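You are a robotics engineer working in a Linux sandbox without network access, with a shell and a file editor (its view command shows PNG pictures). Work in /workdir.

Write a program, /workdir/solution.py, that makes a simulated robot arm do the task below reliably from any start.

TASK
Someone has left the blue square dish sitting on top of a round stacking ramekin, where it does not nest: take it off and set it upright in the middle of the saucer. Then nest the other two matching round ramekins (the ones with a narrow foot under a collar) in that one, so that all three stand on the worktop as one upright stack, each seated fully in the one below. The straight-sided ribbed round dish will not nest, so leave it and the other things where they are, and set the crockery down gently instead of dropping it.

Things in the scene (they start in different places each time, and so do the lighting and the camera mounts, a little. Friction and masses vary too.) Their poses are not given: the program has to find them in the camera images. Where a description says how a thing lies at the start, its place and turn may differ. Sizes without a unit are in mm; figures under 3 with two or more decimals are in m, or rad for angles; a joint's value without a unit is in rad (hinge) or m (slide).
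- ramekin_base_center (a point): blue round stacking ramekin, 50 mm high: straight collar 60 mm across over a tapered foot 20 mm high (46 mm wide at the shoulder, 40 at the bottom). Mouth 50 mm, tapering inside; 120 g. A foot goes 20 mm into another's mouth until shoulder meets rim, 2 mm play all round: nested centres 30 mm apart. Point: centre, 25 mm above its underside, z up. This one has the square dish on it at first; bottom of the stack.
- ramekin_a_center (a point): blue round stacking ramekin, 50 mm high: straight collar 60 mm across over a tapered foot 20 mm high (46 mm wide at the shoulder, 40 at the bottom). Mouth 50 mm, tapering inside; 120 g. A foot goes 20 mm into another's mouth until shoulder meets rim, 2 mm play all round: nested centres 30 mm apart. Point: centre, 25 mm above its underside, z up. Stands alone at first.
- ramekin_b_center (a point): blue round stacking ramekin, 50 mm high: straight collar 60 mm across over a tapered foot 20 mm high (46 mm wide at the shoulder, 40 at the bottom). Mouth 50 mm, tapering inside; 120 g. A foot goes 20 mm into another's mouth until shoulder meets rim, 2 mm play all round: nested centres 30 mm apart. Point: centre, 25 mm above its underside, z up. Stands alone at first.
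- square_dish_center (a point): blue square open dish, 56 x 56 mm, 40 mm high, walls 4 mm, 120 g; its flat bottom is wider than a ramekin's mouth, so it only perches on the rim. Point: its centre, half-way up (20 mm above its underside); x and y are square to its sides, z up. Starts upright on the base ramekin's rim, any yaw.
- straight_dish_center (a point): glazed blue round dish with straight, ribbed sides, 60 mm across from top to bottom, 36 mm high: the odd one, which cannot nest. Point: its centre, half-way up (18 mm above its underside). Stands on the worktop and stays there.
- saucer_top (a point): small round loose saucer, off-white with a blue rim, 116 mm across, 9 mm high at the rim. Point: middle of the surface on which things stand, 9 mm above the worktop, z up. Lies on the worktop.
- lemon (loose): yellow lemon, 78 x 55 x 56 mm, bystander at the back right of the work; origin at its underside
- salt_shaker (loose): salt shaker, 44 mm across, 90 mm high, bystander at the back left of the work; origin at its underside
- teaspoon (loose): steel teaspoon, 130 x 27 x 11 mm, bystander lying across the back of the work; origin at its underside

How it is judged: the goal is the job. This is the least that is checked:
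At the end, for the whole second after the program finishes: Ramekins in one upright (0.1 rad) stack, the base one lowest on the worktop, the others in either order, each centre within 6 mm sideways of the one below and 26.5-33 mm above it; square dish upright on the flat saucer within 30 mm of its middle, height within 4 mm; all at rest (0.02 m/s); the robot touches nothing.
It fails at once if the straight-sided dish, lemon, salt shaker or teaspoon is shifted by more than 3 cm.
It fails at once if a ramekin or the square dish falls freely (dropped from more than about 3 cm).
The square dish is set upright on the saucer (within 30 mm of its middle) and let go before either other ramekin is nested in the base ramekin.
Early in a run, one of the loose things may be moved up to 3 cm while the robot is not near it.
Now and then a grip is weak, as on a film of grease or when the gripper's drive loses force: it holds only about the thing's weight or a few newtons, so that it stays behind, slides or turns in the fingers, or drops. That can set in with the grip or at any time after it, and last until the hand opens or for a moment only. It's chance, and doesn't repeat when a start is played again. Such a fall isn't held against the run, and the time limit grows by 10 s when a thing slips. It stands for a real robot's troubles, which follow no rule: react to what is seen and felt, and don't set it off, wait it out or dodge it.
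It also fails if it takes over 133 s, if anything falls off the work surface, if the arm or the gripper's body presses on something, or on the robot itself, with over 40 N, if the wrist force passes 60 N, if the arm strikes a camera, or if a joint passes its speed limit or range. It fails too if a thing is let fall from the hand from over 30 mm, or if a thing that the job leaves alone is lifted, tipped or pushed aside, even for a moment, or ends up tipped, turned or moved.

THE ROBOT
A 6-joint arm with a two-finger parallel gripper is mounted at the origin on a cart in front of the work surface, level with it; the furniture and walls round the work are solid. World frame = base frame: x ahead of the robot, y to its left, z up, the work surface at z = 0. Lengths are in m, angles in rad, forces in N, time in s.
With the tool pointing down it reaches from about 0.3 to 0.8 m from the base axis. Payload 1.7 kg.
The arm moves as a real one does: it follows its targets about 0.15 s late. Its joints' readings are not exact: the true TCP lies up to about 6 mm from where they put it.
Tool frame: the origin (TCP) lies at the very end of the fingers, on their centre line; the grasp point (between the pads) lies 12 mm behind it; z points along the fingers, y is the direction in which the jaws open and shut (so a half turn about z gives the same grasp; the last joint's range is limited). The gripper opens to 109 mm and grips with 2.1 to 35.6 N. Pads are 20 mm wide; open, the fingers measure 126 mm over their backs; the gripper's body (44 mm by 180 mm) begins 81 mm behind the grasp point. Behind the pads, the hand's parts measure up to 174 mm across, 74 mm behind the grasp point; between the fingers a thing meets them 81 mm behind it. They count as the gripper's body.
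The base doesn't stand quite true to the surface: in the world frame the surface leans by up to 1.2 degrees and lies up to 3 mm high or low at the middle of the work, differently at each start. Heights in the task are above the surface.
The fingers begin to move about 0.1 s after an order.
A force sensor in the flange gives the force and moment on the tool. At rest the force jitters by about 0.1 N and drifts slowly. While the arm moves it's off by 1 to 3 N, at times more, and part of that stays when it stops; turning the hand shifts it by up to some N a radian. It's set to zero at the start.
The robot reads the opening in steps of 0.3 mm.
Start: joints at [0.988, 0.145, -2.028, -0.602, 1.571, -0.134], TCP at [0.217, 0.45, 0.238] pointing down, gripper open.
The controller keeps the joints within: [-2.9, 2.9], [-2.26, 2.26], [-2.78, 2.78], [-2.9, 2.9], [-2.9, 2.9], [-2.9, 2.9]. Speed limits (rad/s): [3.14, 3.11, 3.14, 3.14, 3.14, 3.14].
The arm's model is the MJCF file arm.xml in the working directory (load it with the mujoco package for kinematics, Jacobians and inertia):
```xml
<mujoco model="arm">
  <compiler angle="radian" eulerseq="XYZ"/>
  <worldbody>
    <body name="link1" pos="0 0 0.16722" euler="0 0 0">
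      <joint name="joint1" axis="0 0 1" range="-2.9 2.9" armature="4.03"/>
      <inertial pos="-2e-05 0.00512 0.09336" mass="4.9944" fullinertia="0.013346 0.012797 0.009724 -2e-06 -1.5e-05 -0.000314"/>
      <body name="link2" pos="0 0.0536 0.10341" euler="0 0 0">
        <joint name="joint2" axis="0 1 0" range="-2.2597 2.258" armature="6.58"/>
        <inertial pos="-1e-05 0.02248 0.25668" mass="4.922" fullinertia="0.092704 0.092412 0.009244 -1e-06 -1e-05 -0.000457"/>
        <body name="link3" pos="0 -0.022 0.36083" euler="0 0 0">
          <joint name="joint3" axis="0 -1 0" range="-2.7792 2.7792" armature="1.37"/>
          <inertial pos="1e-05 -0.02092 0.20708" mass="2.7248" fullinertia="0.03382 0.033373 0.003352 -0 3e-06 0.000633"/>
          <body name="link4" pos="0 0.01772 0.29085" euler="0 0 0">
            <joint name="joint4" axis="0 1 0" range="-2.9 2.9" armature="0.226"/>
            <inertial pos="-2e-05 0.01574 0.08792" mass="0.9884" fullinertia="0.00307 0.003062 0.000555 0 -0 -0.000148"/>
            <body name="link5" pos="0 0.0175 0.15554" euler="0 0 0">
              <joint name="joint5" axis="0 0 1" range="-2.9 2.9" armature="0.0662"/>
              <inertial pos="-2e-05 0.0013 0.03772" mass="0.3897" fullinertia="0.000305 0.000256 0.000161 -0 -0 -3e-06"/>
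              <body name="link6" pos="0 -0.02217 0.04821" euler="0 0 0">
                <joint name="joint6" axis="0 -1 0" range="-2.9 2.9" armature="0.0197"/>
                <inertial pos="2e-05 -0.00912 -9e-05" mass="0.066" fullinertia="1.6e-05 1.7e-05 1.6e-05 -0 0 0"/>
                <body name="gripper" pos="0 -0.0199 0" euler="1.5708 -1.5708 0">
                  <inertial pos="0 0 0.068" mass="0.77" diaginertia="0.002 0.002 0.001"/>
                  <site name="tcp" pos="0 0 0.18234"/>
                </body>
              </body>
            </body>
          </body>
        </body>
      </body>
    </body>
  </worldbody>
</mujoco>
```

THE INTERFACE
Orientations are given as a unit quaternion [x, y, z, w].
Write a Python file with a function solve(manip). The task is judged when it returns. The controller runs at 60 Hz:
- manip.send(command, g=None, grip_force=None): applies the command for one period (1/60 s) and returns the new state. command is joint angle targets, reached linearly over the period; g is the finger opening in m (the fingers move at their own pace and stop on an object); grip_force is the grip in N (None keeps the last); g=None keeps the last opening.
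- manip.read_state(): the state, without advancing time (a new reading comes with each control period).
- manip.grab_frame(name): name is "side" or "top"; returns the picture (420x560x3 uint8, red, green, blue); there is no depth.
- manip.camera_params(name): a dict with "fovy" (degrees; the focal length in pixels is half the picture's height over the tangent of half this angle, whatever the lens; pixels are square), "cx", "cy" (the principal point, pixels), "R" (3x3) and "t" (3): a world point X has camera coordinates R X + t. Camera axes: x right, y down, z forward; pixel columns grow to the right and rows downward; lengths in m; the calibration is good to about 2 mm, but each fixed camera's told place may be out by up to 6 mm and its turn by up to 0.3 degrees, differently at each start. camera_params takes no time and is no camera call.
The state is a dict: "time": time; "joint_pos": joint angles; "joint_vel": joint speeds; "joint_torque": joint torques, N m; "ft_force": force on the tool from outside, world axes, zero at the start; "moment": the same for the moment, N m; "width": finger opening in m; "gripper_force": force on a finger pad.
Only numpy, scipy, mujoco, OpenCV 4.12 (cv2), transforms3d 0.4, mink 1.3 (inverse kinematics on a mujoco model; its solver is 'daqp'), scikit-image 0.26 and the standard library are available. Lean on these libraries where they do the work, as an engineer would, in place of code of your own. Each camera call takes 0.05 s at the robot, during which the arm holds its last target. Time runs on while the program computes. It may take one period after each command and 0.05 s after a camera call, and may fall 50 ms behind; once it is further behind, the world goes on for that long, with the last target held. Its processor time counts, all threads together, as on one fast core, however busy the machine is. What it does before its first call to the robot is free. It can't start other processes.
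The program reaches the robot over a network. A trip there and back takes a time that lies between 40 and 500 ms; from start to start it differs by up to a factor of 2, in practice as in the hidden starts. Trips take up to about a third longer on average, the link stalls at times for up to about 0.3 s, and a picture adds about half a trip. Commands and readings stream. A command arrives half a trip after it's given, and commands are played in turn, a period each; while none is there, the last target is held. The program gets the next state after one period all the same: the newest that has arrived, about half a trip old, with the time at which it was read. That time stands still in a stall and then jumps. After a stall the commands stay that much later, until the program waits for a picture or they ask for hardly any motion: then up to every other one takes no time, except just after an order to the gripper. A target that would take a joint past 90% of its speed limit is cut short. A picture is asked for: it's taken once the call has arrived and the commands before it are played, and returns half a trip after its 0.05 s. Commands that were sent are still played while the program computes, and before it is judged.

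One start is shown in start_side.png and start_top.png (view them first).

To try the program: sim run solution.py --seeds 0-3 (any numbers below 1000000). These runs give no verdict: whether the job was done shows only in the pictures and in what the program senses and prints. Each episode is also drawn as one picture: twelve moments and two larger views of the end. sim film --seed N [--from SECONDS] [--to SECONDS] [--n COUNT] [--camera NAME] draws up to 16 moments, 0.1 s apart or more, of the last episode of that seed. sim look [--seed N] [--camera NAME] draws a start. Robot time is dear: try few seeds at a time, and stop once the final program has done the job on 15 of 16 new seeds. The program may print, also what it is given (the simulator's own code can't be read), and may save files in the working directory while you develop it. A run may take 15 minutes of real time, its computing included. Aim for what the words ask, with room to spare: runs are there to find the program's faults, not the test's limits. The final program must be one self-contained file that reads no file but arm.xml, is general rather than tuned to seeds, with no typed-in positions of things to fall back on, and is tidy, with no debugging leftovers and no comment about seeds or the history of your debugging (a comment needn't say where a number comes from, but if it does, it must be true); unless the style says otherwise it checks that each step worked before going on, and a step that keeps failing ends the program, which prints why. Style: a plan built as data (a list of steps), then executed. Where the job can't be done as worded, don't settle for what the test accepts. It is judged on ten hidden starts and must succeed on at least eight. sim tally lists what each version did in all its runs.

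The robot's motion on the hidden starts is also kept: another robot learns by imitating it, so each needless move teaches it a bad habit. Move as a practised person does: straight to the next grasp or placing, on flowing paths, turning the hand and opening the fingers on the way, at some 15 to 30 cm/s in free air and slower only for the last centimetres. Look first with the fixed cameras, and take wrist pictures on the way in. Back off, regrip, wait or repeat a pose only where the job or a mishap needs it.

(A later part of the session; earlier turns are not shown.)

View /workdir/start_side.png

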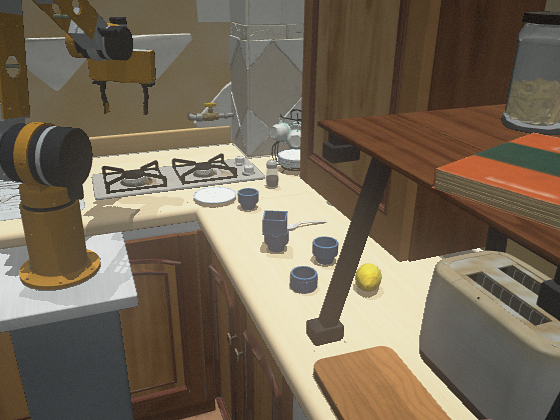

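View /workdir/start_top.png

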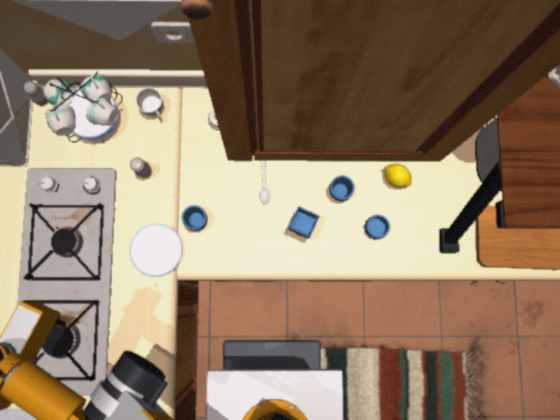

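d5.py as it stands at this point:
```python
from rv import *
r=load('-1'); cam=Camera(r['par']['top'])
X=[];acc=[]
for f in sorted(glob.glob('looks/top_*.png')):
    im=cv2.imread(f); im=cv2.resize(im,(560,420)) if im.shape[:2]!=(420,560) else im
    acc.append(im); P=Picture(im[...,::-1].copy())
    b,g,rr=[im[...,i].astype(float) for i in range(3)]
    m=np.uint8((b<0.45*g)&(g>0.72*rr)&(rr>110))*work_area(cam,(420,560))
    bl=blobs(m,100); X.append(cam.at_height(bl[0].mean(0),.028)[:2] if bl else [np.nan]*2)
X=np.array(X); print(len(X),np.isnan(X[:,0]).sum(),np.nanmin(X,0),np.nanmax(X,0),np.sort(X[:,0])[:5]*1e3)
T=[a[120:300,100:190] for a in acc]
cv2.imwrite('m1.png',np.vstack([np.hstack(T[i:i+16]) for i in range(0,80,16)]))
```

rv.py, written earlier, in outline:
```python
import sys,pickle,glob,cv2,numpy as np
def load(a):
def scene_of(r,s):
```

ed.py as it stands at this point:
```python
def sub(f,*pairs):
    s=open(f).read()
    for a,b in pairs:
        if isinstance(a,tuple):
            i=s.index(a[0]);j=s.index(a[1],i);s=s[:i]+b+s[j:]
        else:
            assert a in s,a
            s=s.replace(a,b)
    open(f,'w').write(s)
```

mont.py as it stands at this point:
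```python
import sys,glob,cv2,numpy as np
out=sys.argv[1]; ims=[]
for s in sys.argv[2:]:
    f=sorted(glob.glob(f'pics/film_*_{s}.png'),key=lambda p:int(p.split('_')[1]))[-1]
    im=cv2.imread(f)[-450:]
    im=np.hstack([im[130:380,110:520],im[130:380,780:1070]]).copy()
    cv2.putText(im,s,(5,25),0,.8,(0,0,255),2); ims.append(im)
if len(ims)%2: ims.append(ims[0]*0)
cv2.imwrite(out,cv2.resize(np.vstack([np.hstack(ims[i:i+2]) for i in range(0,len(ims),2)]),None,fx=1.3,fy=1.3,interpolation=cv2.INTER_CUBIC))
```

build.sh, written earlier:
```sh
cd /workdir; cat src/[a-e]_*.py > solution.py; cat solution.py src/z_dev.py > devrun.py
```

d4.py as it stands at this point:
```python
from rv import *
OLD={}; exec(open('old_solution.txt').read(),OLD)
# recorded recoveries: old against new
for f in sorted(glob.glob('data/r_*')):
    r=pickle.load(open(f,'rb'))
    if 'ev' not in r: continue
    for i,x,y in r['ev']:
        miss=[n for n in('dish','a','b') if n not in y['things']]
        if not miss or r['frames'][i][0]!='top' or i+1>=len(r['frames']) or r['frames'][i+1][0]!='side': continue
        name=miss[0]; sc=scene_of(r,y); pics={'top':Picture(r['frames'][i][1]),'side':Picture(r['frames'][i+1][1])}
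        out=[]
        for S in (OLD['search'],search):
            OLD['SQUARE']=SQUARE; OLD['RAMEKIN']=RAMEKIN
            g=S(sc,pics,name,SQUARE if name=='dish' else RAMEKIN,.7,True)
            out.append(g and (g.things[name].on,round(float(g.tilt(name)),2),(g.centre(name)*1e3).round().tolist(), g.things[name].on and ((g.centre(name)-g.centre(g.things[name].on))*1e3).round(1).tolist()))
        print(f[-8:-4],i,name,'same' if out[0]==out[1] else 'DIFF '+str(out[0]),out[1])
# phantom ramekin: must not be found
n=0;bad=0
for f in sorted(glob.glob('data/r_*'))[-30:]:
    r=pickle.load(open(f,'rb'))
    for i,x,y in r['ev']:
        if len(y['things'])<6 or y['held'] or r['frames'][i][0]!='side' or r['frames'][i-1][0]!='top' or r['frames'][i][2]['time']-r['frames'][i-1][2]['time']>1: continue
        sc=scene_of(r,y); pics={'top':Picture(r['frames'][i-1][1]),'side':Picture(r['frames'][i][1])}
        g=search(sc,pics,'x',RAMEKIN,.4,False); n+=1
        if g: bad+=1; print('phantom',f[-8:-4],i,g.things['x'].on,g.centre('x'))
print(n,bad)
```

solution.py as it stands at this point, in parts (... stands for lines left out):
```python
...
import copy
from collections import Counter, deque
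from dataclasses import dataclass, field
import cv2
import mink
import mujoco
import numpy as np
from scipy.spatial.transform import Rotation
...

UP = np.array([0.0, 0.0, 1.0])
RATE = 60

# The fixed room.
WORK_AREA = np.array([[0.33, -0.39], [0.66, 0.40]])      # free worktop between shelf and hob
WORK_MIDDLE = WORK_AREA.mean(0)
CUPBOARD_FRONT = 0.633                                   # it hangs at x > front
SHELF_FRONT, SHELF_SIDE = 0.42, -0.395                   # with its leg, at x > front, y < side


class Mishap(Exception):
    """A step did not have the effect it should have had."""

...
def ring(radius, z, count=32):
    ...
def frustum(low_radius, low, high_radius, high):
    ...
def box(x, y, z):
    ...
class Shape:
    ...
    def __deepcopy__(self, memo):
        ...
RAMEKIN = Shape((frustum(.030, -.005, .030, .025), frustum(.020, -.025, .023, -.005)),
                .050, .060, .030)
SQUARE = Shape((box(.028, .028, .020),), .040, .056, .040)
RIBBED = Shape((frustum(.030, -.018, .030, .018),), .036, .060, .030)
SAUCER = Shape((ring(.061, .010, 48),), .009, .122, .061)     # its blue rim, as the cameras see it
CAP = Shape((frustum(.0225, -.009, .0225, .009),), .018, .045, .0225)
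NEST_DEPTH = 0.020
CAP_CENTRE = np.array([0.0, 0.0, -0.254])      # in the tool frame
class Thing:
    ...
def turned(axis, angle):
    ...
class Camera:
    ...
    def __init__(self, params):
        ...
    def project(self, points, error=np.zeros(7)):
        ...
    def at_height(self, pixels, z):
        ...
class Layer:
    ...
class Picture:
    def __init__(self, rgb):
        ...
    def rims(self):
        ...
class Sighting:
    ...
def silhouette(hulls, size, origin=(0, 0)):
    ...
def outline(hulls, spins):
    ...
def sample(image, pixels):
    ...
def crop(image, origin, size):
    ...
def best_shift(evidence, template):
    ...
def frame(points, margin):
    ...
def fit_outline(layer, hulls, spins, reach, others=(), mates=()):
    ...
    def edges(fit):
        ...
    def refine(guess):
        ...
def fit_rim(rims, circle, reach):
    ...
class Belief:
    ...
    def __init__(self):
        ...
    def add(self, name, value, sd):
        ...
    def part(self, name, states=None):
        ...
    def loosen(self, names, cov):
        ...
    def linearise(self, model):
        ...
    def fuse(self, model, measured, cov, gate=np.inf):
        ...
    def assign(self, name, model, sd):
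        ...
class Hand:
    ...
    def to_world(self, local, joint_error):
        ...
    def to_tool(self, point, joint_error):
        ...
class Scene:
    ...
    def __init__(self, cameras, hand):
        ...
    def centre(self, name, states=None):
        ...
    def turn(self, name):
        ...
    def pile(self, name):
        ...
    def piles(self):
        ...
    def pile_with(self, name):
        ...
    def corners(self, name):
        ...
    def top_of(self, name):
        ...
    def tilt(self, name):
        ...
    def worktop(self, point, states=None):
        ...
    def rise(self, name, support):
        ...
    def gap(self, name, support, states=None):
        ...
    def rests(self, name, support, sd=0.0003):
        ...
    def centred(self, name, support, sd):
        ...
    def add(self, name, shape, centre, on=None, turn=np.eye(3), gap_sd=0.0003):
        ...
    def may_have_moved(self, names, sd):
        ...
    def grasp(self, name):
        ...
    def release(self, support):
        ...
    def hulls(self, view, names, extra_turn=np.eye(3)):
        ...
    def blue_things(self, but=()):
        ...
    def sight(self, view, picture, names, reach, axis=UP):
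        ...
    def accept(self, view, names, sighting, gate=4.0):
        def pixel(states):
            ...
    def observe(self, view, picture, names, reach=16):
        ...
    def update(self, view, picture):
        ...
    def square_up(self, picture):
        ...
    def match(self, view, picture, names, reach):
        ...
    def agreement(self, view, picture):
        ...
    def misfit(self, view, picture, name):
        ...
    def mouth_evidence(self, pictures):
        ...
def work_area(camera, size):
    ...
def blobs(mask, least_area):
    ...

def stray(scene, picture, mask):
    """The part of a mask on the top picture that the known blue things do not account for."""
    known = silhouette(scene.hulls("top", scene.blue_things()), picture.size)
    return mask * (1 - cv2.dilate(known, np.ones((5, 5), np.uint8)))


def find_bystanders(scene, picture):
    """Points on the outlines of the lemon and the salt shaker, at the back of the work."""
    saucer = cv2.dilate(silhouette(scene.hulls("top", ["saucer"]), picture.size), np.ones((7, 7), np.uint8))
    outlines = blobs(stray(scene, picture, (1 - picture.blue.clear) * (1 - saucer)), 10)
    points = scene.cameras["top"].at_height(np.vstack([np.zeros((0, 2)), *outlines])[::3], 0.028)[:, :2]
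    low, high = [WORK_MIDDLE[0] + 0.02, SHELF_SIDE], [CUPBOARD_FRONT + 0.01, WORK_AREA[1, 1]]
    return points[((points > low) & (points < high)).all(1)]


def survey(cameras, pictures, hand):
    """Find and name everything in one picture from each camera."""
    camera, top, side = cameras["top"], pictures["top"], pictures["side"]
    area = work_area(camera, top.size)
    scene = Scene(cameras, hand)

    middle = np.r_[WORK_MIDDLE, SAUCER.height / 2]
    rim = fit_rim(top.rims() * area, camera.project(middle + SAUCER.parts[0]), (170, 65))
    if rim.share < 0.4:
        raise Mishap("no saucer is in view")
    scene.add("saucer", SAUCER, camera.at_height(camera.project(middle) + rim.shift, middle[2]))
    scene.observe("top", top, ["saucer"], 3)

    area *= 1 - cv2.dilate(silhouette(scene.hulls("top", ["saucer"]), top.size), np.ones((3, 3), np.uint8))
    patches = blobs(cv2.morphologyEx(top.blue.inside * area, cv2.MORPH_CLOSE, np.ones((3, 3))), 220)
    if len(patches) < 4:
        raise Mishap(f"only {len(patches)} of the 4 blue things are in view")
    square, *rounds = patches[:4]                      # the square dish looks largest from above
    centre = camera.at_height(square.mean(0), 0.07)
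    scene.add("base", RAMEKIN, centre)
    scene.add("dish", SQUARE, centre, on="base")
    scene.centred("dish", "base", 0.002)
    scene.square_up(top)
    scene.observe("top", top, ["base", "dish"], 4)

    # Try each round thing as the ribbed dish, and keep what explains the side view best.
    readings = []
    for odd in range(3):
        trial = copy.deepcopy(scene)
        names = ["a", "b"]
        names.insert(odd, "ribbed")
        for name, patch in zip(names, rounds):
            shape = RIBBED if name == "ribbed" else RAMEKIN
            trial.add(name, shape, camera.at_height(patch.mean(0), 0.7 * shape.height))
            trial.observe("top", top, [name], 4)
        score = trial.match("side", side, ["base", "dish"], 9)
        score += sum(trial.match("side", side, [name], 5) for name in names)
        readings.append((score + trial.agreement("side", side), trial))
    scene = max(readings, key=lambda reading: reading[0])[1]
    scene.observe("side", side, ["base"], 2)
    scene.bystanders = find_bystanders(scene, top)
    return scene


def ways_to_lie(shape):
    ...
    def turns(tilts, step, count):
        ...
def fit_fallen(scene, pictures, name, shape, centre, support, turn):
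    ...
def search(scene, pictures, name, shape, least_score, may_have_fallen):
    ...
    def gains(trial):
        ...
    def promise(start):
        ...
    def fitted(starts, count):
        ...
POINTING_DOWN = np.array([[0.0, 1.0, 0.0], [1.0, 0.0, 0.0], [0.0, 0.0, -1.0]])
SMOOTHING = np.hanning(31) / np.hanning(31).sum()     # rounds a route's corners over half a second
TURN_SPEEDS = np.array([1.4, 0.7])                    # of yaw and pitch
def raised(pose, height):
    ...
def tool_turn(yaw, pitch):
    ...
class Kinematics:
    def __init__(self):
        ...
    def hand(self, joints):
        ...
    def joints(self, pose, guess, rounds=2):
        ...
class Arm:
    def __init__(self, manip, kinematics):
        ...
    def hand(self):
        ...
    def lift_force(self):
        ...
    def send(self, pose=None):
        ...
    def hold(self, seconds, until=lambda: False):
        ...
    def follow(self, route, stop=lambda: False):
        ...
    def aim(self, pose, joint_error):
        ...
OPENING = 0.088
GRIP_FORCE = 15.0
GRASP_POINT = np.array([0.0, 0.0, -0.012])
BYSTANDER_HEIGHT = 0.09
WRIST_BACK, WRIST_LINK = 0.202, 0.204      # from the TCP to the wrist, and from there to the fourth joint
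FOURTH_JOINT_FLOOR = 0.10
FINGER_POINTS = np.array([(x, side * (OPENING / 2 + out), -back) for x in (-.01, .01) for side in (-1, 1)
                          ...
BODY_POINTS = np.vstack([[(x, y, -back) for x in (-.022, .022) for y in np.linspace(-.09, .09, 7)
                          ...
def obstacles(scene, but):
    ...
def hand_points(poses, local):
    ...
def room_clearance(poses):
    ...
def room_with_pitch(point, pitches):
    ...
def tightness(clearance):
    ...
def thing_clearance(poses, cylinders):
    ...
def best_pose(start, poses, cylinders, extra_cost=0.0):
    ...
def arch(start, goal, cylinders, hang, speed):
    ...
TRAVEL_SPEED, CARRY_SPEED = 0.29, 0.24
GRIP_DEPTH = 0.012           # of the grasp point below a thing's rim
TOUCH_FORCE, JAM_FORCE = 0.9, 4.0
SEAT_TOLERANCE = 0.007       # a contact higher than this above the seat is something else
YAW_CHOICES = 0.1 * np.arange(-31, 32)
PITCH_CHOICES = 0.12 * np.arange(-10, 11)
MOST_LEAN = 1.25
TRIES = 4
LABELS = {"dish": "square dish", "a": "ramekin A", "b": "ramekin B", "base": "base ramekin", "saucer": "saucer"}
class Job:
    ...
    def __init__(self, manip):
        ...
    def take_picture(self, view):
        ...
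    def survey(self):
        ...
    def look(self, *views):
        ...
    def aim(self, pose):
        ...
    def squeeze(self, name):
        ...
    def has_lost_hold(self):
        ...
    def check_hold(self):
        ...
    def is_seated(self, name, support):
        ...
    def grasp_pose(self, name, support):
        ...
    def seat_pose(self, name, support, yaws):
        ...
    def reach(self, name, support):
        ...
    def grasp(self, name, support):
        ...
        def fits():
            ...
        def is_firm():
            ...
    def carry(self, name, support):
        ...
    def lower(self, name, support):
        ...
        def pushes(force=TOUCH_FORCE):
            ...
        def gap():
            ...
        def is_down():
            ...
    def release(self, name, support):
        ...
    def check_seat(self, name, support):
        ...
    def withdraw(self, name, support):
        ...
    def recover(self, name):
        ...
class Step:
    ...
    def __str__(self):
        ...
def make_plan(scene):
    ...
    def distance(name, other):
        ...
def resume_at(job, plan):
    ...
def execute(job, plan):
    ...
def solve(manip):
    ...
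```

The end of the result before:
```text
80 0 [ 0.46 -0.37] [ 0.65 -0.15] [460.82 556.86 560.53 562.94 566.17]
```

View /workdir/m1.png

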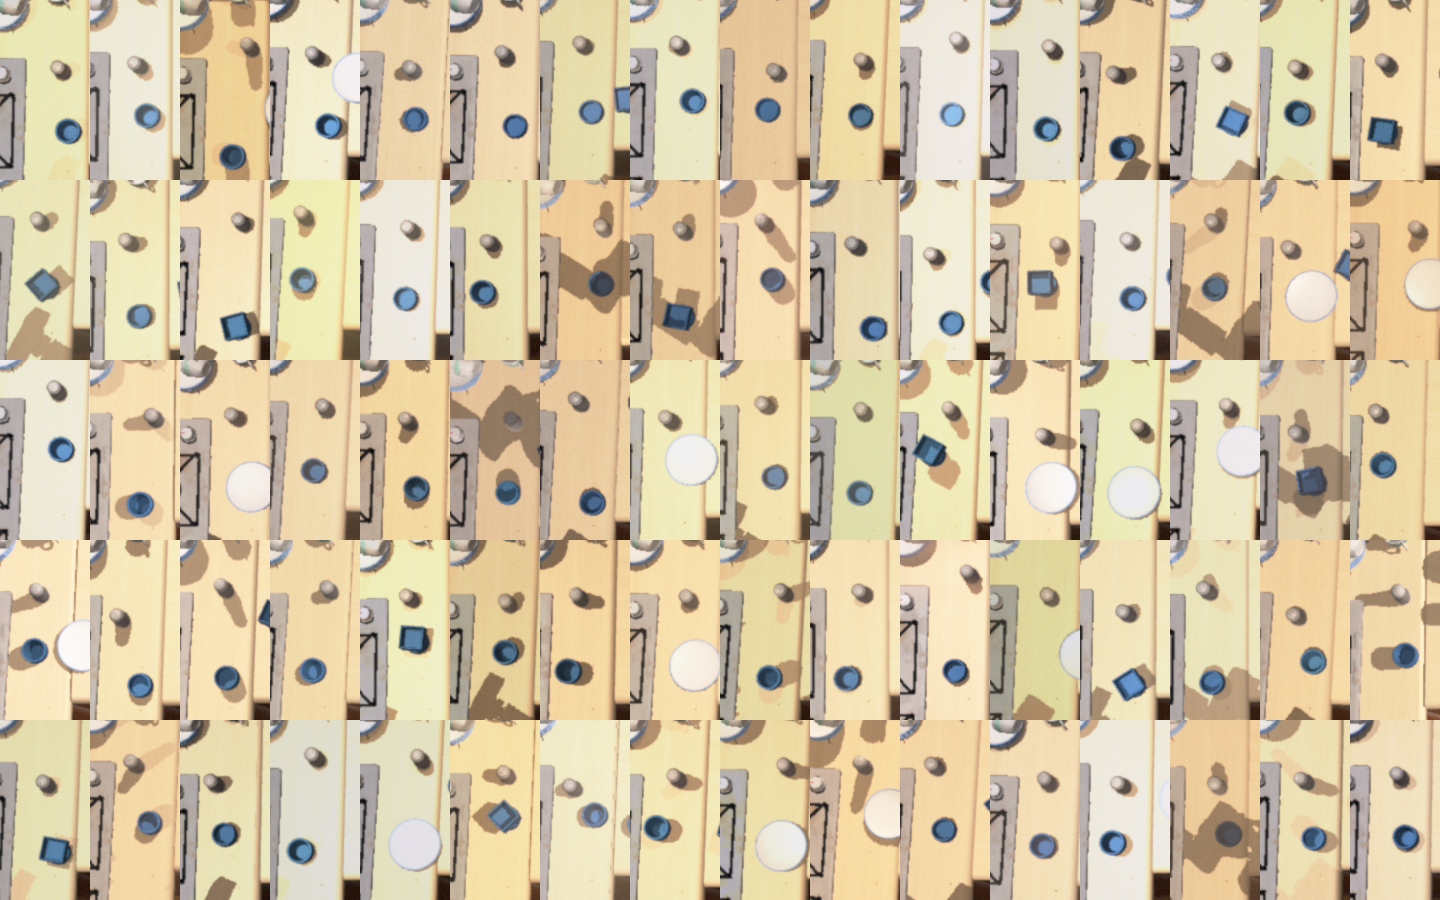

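```bash
cd /workdir && cat >> d5.py <<'E'
k=np.argmin(X[:,0]); print(k,X[k]); cv2.imwrite('m2.png',cv2.resize(acc[k],None,fx=2,fy=2))
E
python d5.py
```

View /workdir/m2.png

```text
80 0 [ 0.46 -0.37] [ 0.65 -0.15] [460.82 556.86 560.53 562.94 566.17]
63 [ 0.46 -0.15]
```

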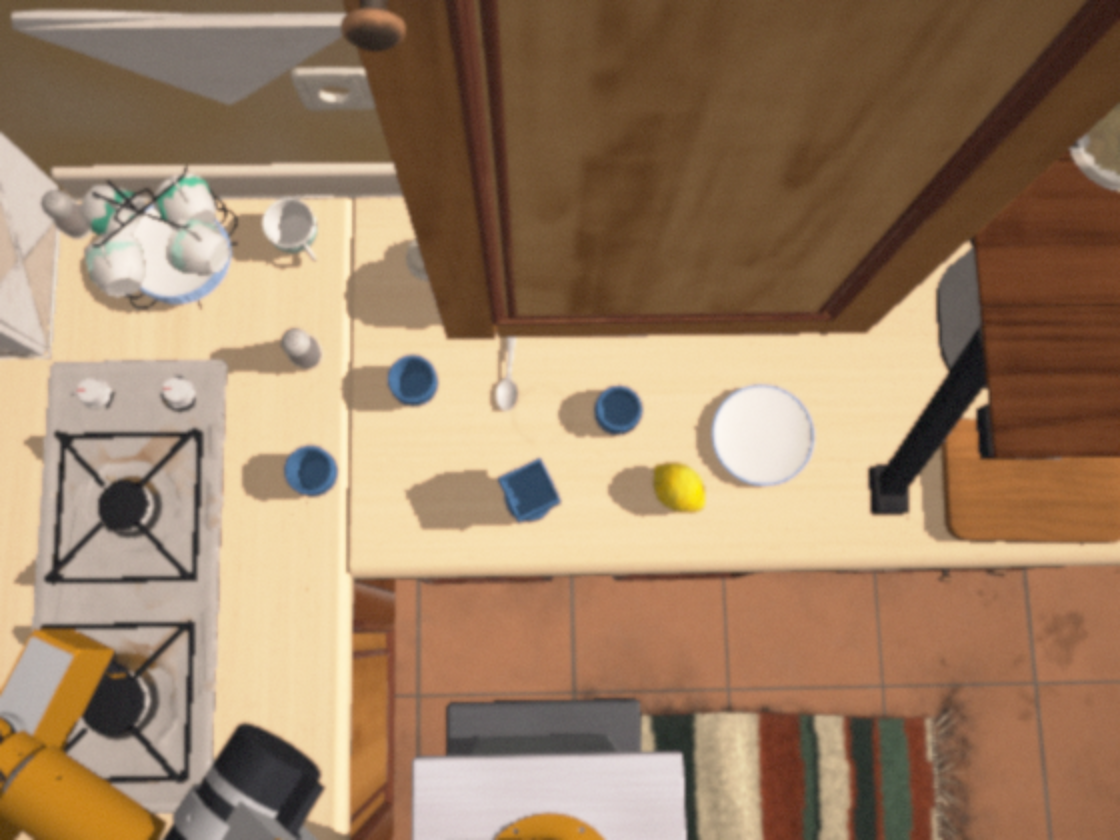

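```bash
cd /workdir && cat tl.py | head -30; cat > d6.py <<'E'
from rv import *
r=load('-1'); cams={c:Camera(r['par'][c]) for c in('top','side')}
def pts(scene,picture):
    saucer = cv2.dilate(silhouette(scene.hulls("top", ["saucer"]), picture.size), np.ones((7, 7), np.uint8))
    o = blobs(stray(scene, picture, (1 - picture.blue.clear) * (1 - saucer)), 10)
    p = scene.cameras["top"].at_height(np.vstack([np.zeros((0, 2)), *o])[::3], 0.028)[:, :2]
    return p[((p>[.36,SHELF_SIDE])&(p<[CUPBOARD_FRONT+.01,.4])).all(1)]
for f in sorted(glob.glob('data/[rc]_*')):
    r=pickle.load(open(f,'rb'))
    if 'ev' not in r: continue
    cams={c:Camera(r['par'][c]) for c in('top','side')}; P={n:Picture(im) for n,im,_ in r['frames'][:2]}
    sc=survey(cams,P,None); p=pts(sc,P['top']); q=p[p[:,0]<.515]
    print(f[-8:-4],'shaker',(p[:,1]>.25).sum(),'lemon',((p[:,1]<-.1)&(p[:,0]>.515)).sum(),'front',len(q),(q.max(0)*1e3).round() if len(q) else '')
E
python d6.py
```

```text
from rv import *
A=[]
for f in sorted(glob.glob('looks/top_*')):
    rgb=cv2.imread(f)[...,::-1].copy();p=Picture(rgb);area=np.zeros((420,560),np.uint8);area[140:305,115:465]=1
    P=blobs(cv2.morphologyEx(p.blue.inside*area,cv2.MORPH_CLOSE,np.ones((3,3))),60);a=[int(cv2.contourArea(c)) for c in P]
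    if len(a)!=4 or a[0]<1.12*a[1] or a[3]<370: print(f,a,[c.mean(0).round().tolist() for c in P[4:]])
    else: A.append(a)
print(np.min(A,0),np.max(A,0))
1784 shaker 11 lemon 24 front 8 [ 476. -390.]
3718 shaker 11 lemon 24 front 8 [ 476. -390.]
2557 shaker 11 lemon 25 front 38 [366. 226.]
7123 shaker 12 lemon 23 front 14 [362. 229.]
4946 shaker 8 lemon 22 front 0 
3231 shaker 12 lemon 24 front 0 
1913 shaker 12 lemon 23 front 0 
0976 shaker 11 lemon 23 front 19 [363.  40.]
6748 shaker 11 lemon 25 front 9 [363.  35.]
2543 shaker 12 lemon 24 front 0 
2233 shaker 34 lemon 28 front 0 
2467 shaker 7 lemon 20 front 0 
3232 shaker 12 lemon 20 front 29 [362. 209.]
9656 shaker 5 lemon 24 front 8 [364. 233.]
8968 shaker 12 lemon 20 front 29 [362. 209.]
4983 shaker 7 lemon 20 front 0 
2295 shaker 34 lemon 28 front 0 
3523 shaker 5 lemon 24 front 8 [364. 233.]
1971 shaker 15 lemon 18 front 0 
3928 shaker 12 lemon 22 front 0 
4989 shaker 9 lemon 25 front 9 [ 481. -388.]
4319 shaker 8 lemon 22 front 68 [366. 229.]
5218 shaker 14 lemon 24 front 0 
4504 shaker 10 lemon 21 front 0 
5340 shaker 12 lemon 24 front 0 
9039 shaker 7 lemon 24 front 4 [362. 200.]
9103 shaker 13 lemon 24 front 31 [363. 223.]
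0787 shaker 13 lemon 24 front 0 
5474 shaker 9 lemon 26 front 0 
7612 shaker 13 lemon 23 front 0 
5724 shaker 13 lemon 25 front 9 [ 361. -334.]
9609 shaker 2 lemon 18 front 79 [377. 223.]
3496 shaker 13 lemon 24 front 0 
6799 shaker 13 lemon 26 front 18 [363.   5.]
0926 shaker 12 lemon 24 front 26 [361. 120.]
7145 shaker 11 lemon 24 front 0 
0316 shaker 11 lemon 26 front 0 
0194 shaker 13 lemon 24 front 0 
4044 shaker 13 lemon 25 front 0
```

```bash
cd /workdir && python - <<'E'
from ed import sub
sub('src/a_head.py',("""CUPBOARD_FRONT = 0.633 ""","""WORKTOP_FRONT = 0.38                                     # the floor shows at x < front
CUPBOARD_FRONT = 0.633 """))
sub('src/c_scene.py',('''"""Points on the outlines of the lemon and the salt shaker, at the back of the work."""''','''"""Points on the outlines of the lemon and the salt shaker, wherever they stand on the worktop."""'''),
("[WORK_MIDDLE[0] + 0.02, SHELF_SIDE], [CUP","[WORKTOP_FRONT + 0.02, SHELF_SIDE + 0.02], [CUP"))
E
sh build.sh; sed -n 20,30p solution.py; cat > d7.py <<'E'
from rv import *
OLD={}; exec(open('old_solution.txt').read(),OLD)
same=n=0
for f in sorted(glob.glob('data/r_*')):
    r=pickle.load(open(f,'rb'))
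    cams={c:Camera(r['par'][c]) for c in('top','side')}; P={n:Picture(im) for n,im,_ in r['frames'][:2]}
    sc=survey(cams,P,None); o=OLD['find_bystanders'](sc,P['top']); n+=1; same+=np.array_equal(o,sc.bystanders)
print(n,same)
E
python d7.py; sim run solution.py --seeds 1063 | head; sim film --seed 1063 --from 5 --to 13 --n 16 | tail -1
```

```text

UP = np.array([0.0, 0.0, 1.0])
RATE = 60

# The fixed room.
WORK_AREA = np.array([[0.33, -0.39], [0.66, 0.40]])      # free worktop between shelf and hob
WORK_MIDDLE = WORK_AREA.mean(0)
WORKTOP_FRONT = 0.38                                     # the floor shows at x < front
CUPBOARD_FRONT = 0.633                                   # it hangs at x > front
SHELF_FRONT, SHELF_SIDE = 0.42, -0.395                   # with its leg, at x > front, y < side

39 35
seed 1063: ran (29.4 s, 0.14 s of it while the program computed)
  peaks (forces smoothed over 0.04 s; joint_speed as a share of its limit): {'wrist_N': 7.01, 'joint_speed': 0.23}
  printed:
    Done: the dish is on the saucer and the ramekins are nested.
seed 1063 drawn, picture: /workdir/pics/film_91_1063.png
1 run
picture: /workdir/pics/part_1_1063.png
```

View /workdir/pics/part_1_1063.png

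```bash
cd /workdir && cat >> d7.py <<'E'
for f in sorted(glob.glob('data/r_*')):
    r=pickle.load(open(f,'rb'))
    cams={c:Camera(r['par'][c]) for c in('top','side')}; P={n:Picture(im) for n,im,_ in r['frames'][:2]}
    sc=survey(cams,P,None); o=OLD['find_bystanders'](sc,P['top'])
    a,b=set(map(tuple,(o*1e3).round().tolist())),set(map(tuple,(sc.bystanders*1e3).round().tolist()))
    if a!=b: print(f[-8:-4],'lost',sorted(a-b),'new',sorted(b-a))
E
python d7.py; sim tally | tail -1
```

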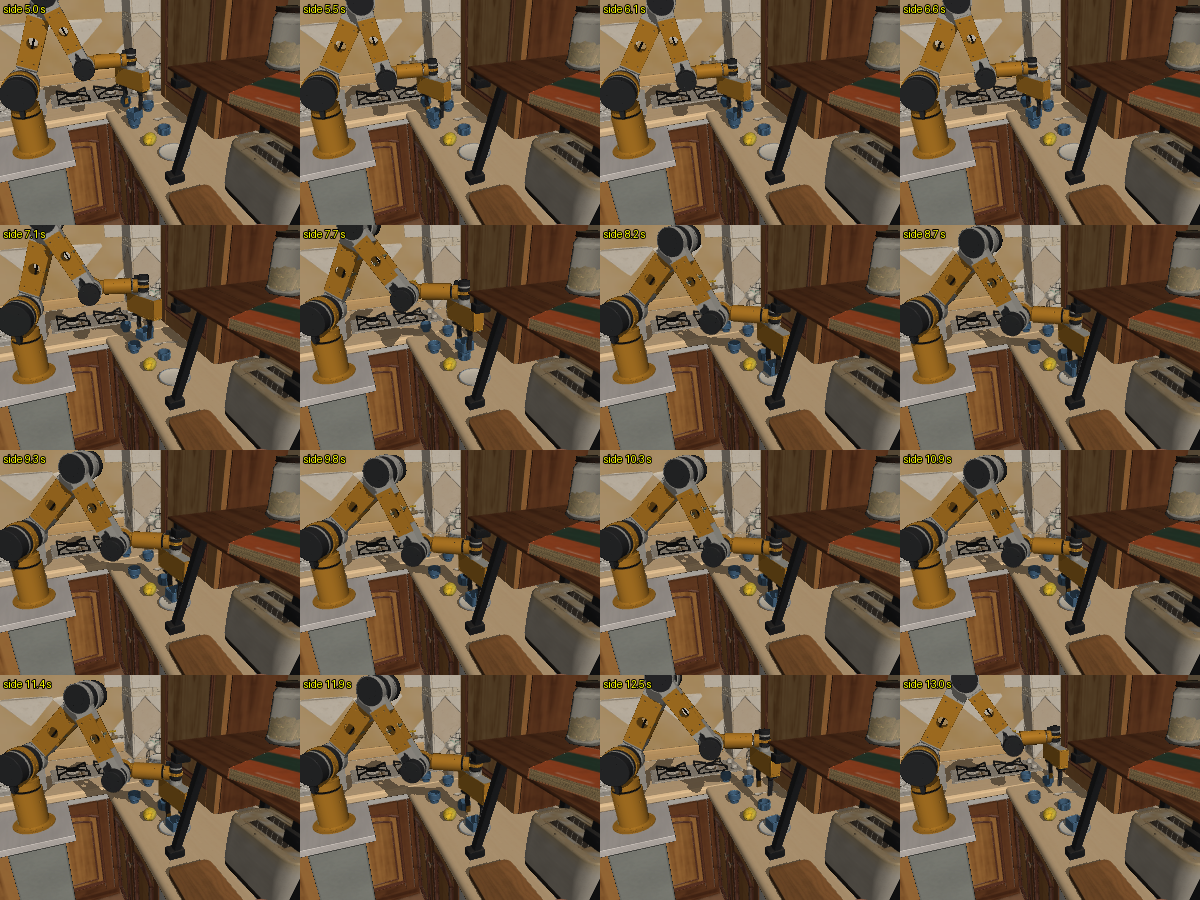

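```text
39 35
1784 lost [(572.0, -378.0), (579.0, -376.0)] new []
3718 lost [(572.0, -378.0), (579.0, -376.0)] new []
4946 lost [(596.0, -378.0), (603.0, -378.0), (611.0, -376.0)] new []
0787 lost [(558.0, -377.0), (566.0, -378.0), (573.0, -378.0), (581.0, -376.0)] new []
version 15, solution.py as it stands: 1 runs, on seeds 1063; peak wrist force 7 N, highest fall 0 mm, largest shift of a thing to be left alone 0 mm
```

```bash
cd /workdir && sed -i 's/SHELF_SIDE + 0.02\], \[CUP/SHELF_SIDE + 0.01], [CUP/' src/c_scene.py && sh build.sh && python d7.py && sim run solution.py --seeds 300-307 2>&1 | grep -v drawn;  sim run solution.py --seeds 308-315 2>&1 | grep -v drawn; python mont.py e1.png 300 301 302 303 304 305 306 307; python mont.py e2.png 308 309 310 311 312 313 314 315; sim tally | tail -1
```

View /workdir/e1.png

View /workdir/e2.png

```text
39 39
seed 300: ran (31.73 s, 0.1 s of it while the program computed)
  peaks (forces smoothed over 0.04 s; joint_speed as a share of its limit): {'wrist_N': 9.5, 'joint_speed': 0.44}
  printed:
    Done: the dish is on the saucer and the ramekins are nested.
seed 301: ran (33.63 s, 0.11 s of it while the program computed)
  peaks (forces smoothed over 0.04 s; joint_speed as a share of its limit): {'wrist_N': 18.94, 'joint_speed': 0.23}
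  printed:
    Done: the dish is on the saucer and the ramekins are nested.
seed 302: ran (31.93 s, 0.1 s of it while the program computed)
  peaks (forces smoothed over 0.04 s; joint_speed as a share of its limit): {'wrist_N': 6.94, 'joint_speed': 0.27}
  printed:
    Done: the dish is on the saucer and the ramekins are nested.
seed 303: ran (32.61 s, 0.09 s of it while the program computed)
  peaks (forces smoothed over 0.04 s; joint_speed as a share of its limit): {'wrist_N': 7.54, 'joint_speed': 0.4}
  printed:
    Done: the dish is on the saucer and the ramekins are nested.
seed 304: ran (30.23 s, 0.09 s of it while the program computed)
  peaks (forces smoothed over 0.04 s; joint_speed as a share of its limit): {'wrist_N': 11.42, 'joint_speed': 0.24}
  printed:
    Done: the dish is on the saucer and the ramekins are nested.
seed 305: ran (36.67 s, 0.36 s of it while the program computed)
  peaks (forces smoothed over 0.04 s; joint_speed as a share of its limit): {'wrist_N': 7.0, 'joint_speed': 0.27}
  printed:
    14.1 s, carry (ramekin B onto base ramekin): it slipped out of the fingers
    19.0 s, carry (ramekin B onto base ramekin): it slipped out of the fingers
    Done: the dish is on the saucer and the ramekins are nested.
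seed 306: ran (28.29 s, 0.08 s of it while the program computed)
  peaks (forces smoothed over 0.04 s; joint_speed as a share of its limit): {'wrist_N': 6.57, 'joint_speed': 0.23}
  printed:
    Done: the dish is on the saucer and the ramekins are nested.
seed 307: ran (33.61 s, 0.09 s of it while the program computed)
  peaks (forces smoothed over 0.04 s; joint_speed as a share of its limit): {'wrist_N': 10.41, 'joint_speed': 0.24}
  printed:
    Done: the dish is on the saucer and the ramekins are nested.
8 run
seed 308: ran (32.46 s, 0.08 s of it while the program computed)
  peaks (forces smoothed over 0.04 s; joint_speed as a share of its limit): {'wrist_N': 14.44, 'joint_speed': 0.39}
  printed:
    Done: the dish is on the saucer and the ramekins are nested.
seed 309: ran (26.69 s, 0.09 s of it while the program computed)
  peaks (forces smoothed over 0.04 s; joint_speed as a share of its limit): {'wrist_N': 6.02, 'joint_speed': 0.23}
  printed:
    Done: the dish is on the saucer and the ramekins are nested.
seed 310: ran (30.53 s, 0.08 s of it while the program computed)
  peaks (forces smoothed over 0.04 s; joint_speed as a share of its limit): {'wrist_N': 6.16, 'joint_speed': 0.33}
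  printed:
    Done: the dish is on the saucer and the ramekins are nested.
seed 311: ran (31.43 s, 0.09 s of it while the program computed)
  peaks (forces smoothed over 0.04 s; joint_speed as a share of its limit): {'wrist_N': 16.97, 'joint_speed': 0.23}
  printed:
    Done: the dish is on the saucer and the ramekins are nested.
seed 312: ran (32.0 s, 0.09 s of it while the program computed)
  peaks (forces smoothed over 0.04 s; joint_speed as a share of its limit): {'wrist_N': 11.86, 'joint_speed': 0.38}
  printed:
    Done: the dish is on the saucer and the ramekins are nested.
seed 313: ran (29.7 s, 0.09 s of it while the program computed)
  peaks (forces smoothed over 0.04 s; joint_speed as a share of its limit): {'wrist_N': 10.63, 'joint_speed': 0.2}
  printed:
    Done: the dish is on the saucer and the ramekins are nested.
seed 314: ran (30.86 s, 0.09 s of it while the program computed)
  peaks (forces smoothed over 0.04 s; joint_speed as a share of its limit): {'wrist_N': 5.88, 'joint_speed': 0.22}
  printed:
    Done: the dish is on the saucer and the ramekins are nested.
seed 315: ran (29.08 s, 0.09 s of it while the program computed)
  peaks (forces smoothed over 0.04 s; joint_speed as a share of its limit): {'wrist_N': 6.55, 'joint_speed': 0.22}
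  printed:
    Done: the dish is on the saucer and the ramekins are nested.
8 run
version 16, solution.py as it stands: 16 runs, on seeds 300-315; peak wrist force 19 N, highest fall 0 mm, largest shift of a thing to be left alone 0 mm
```

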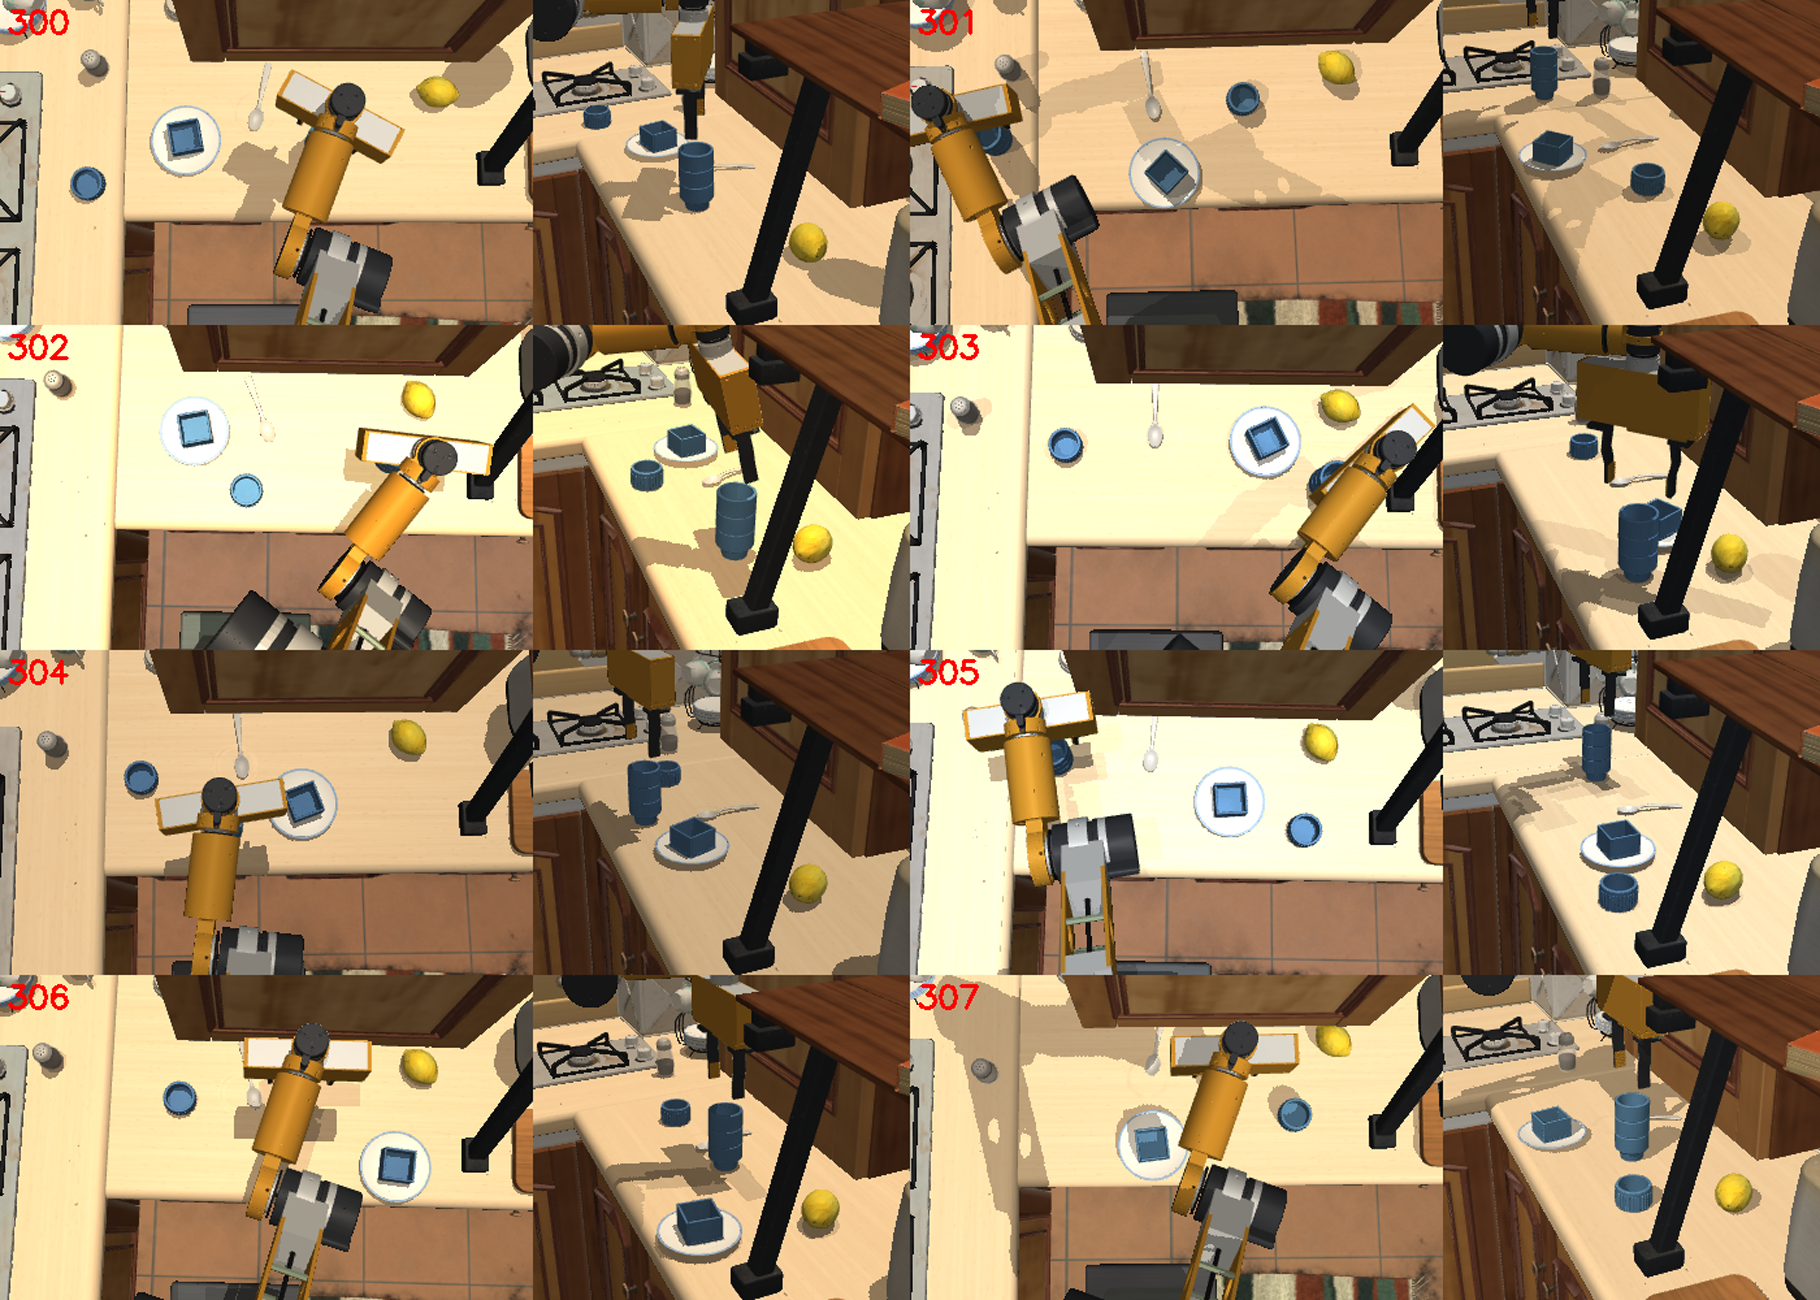

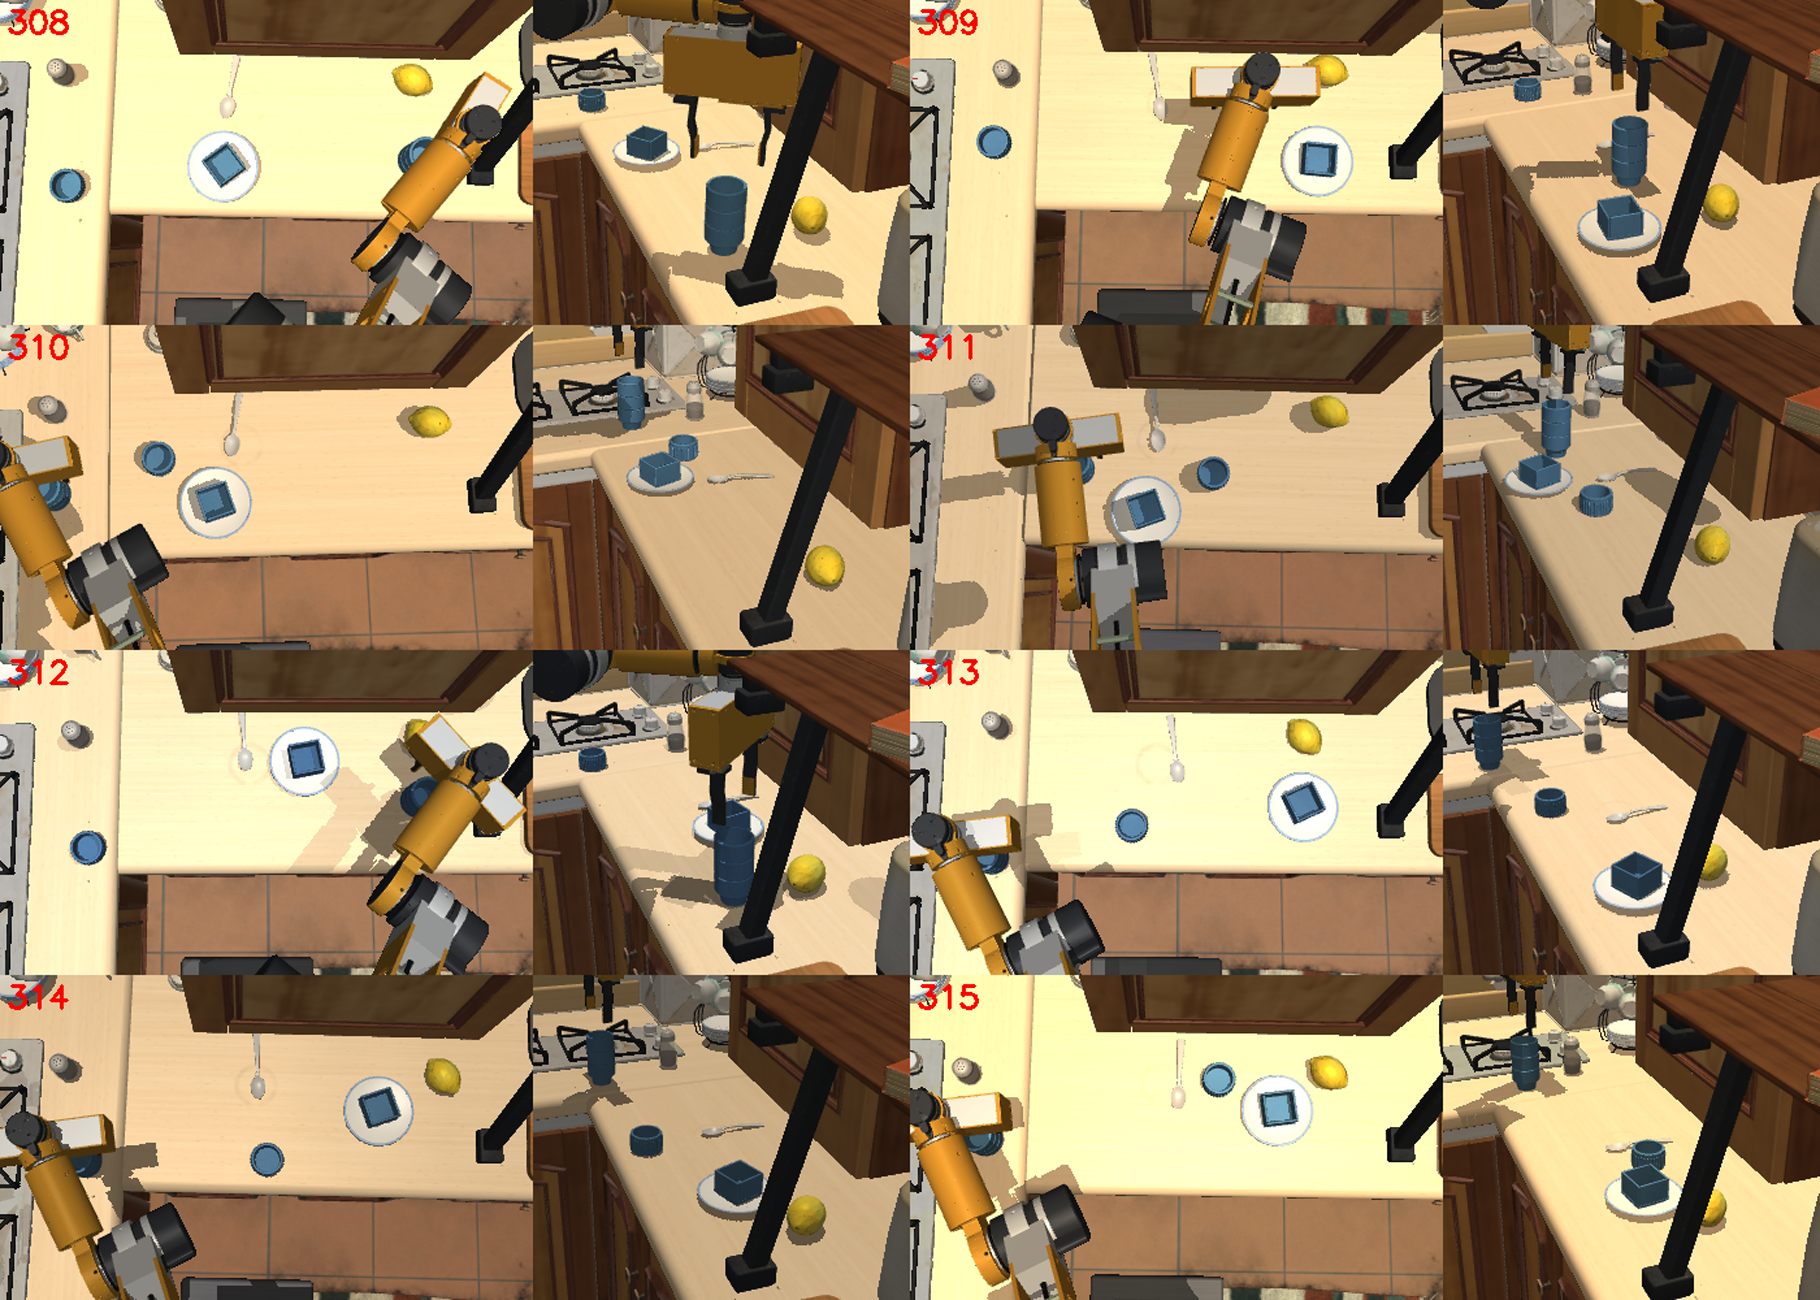

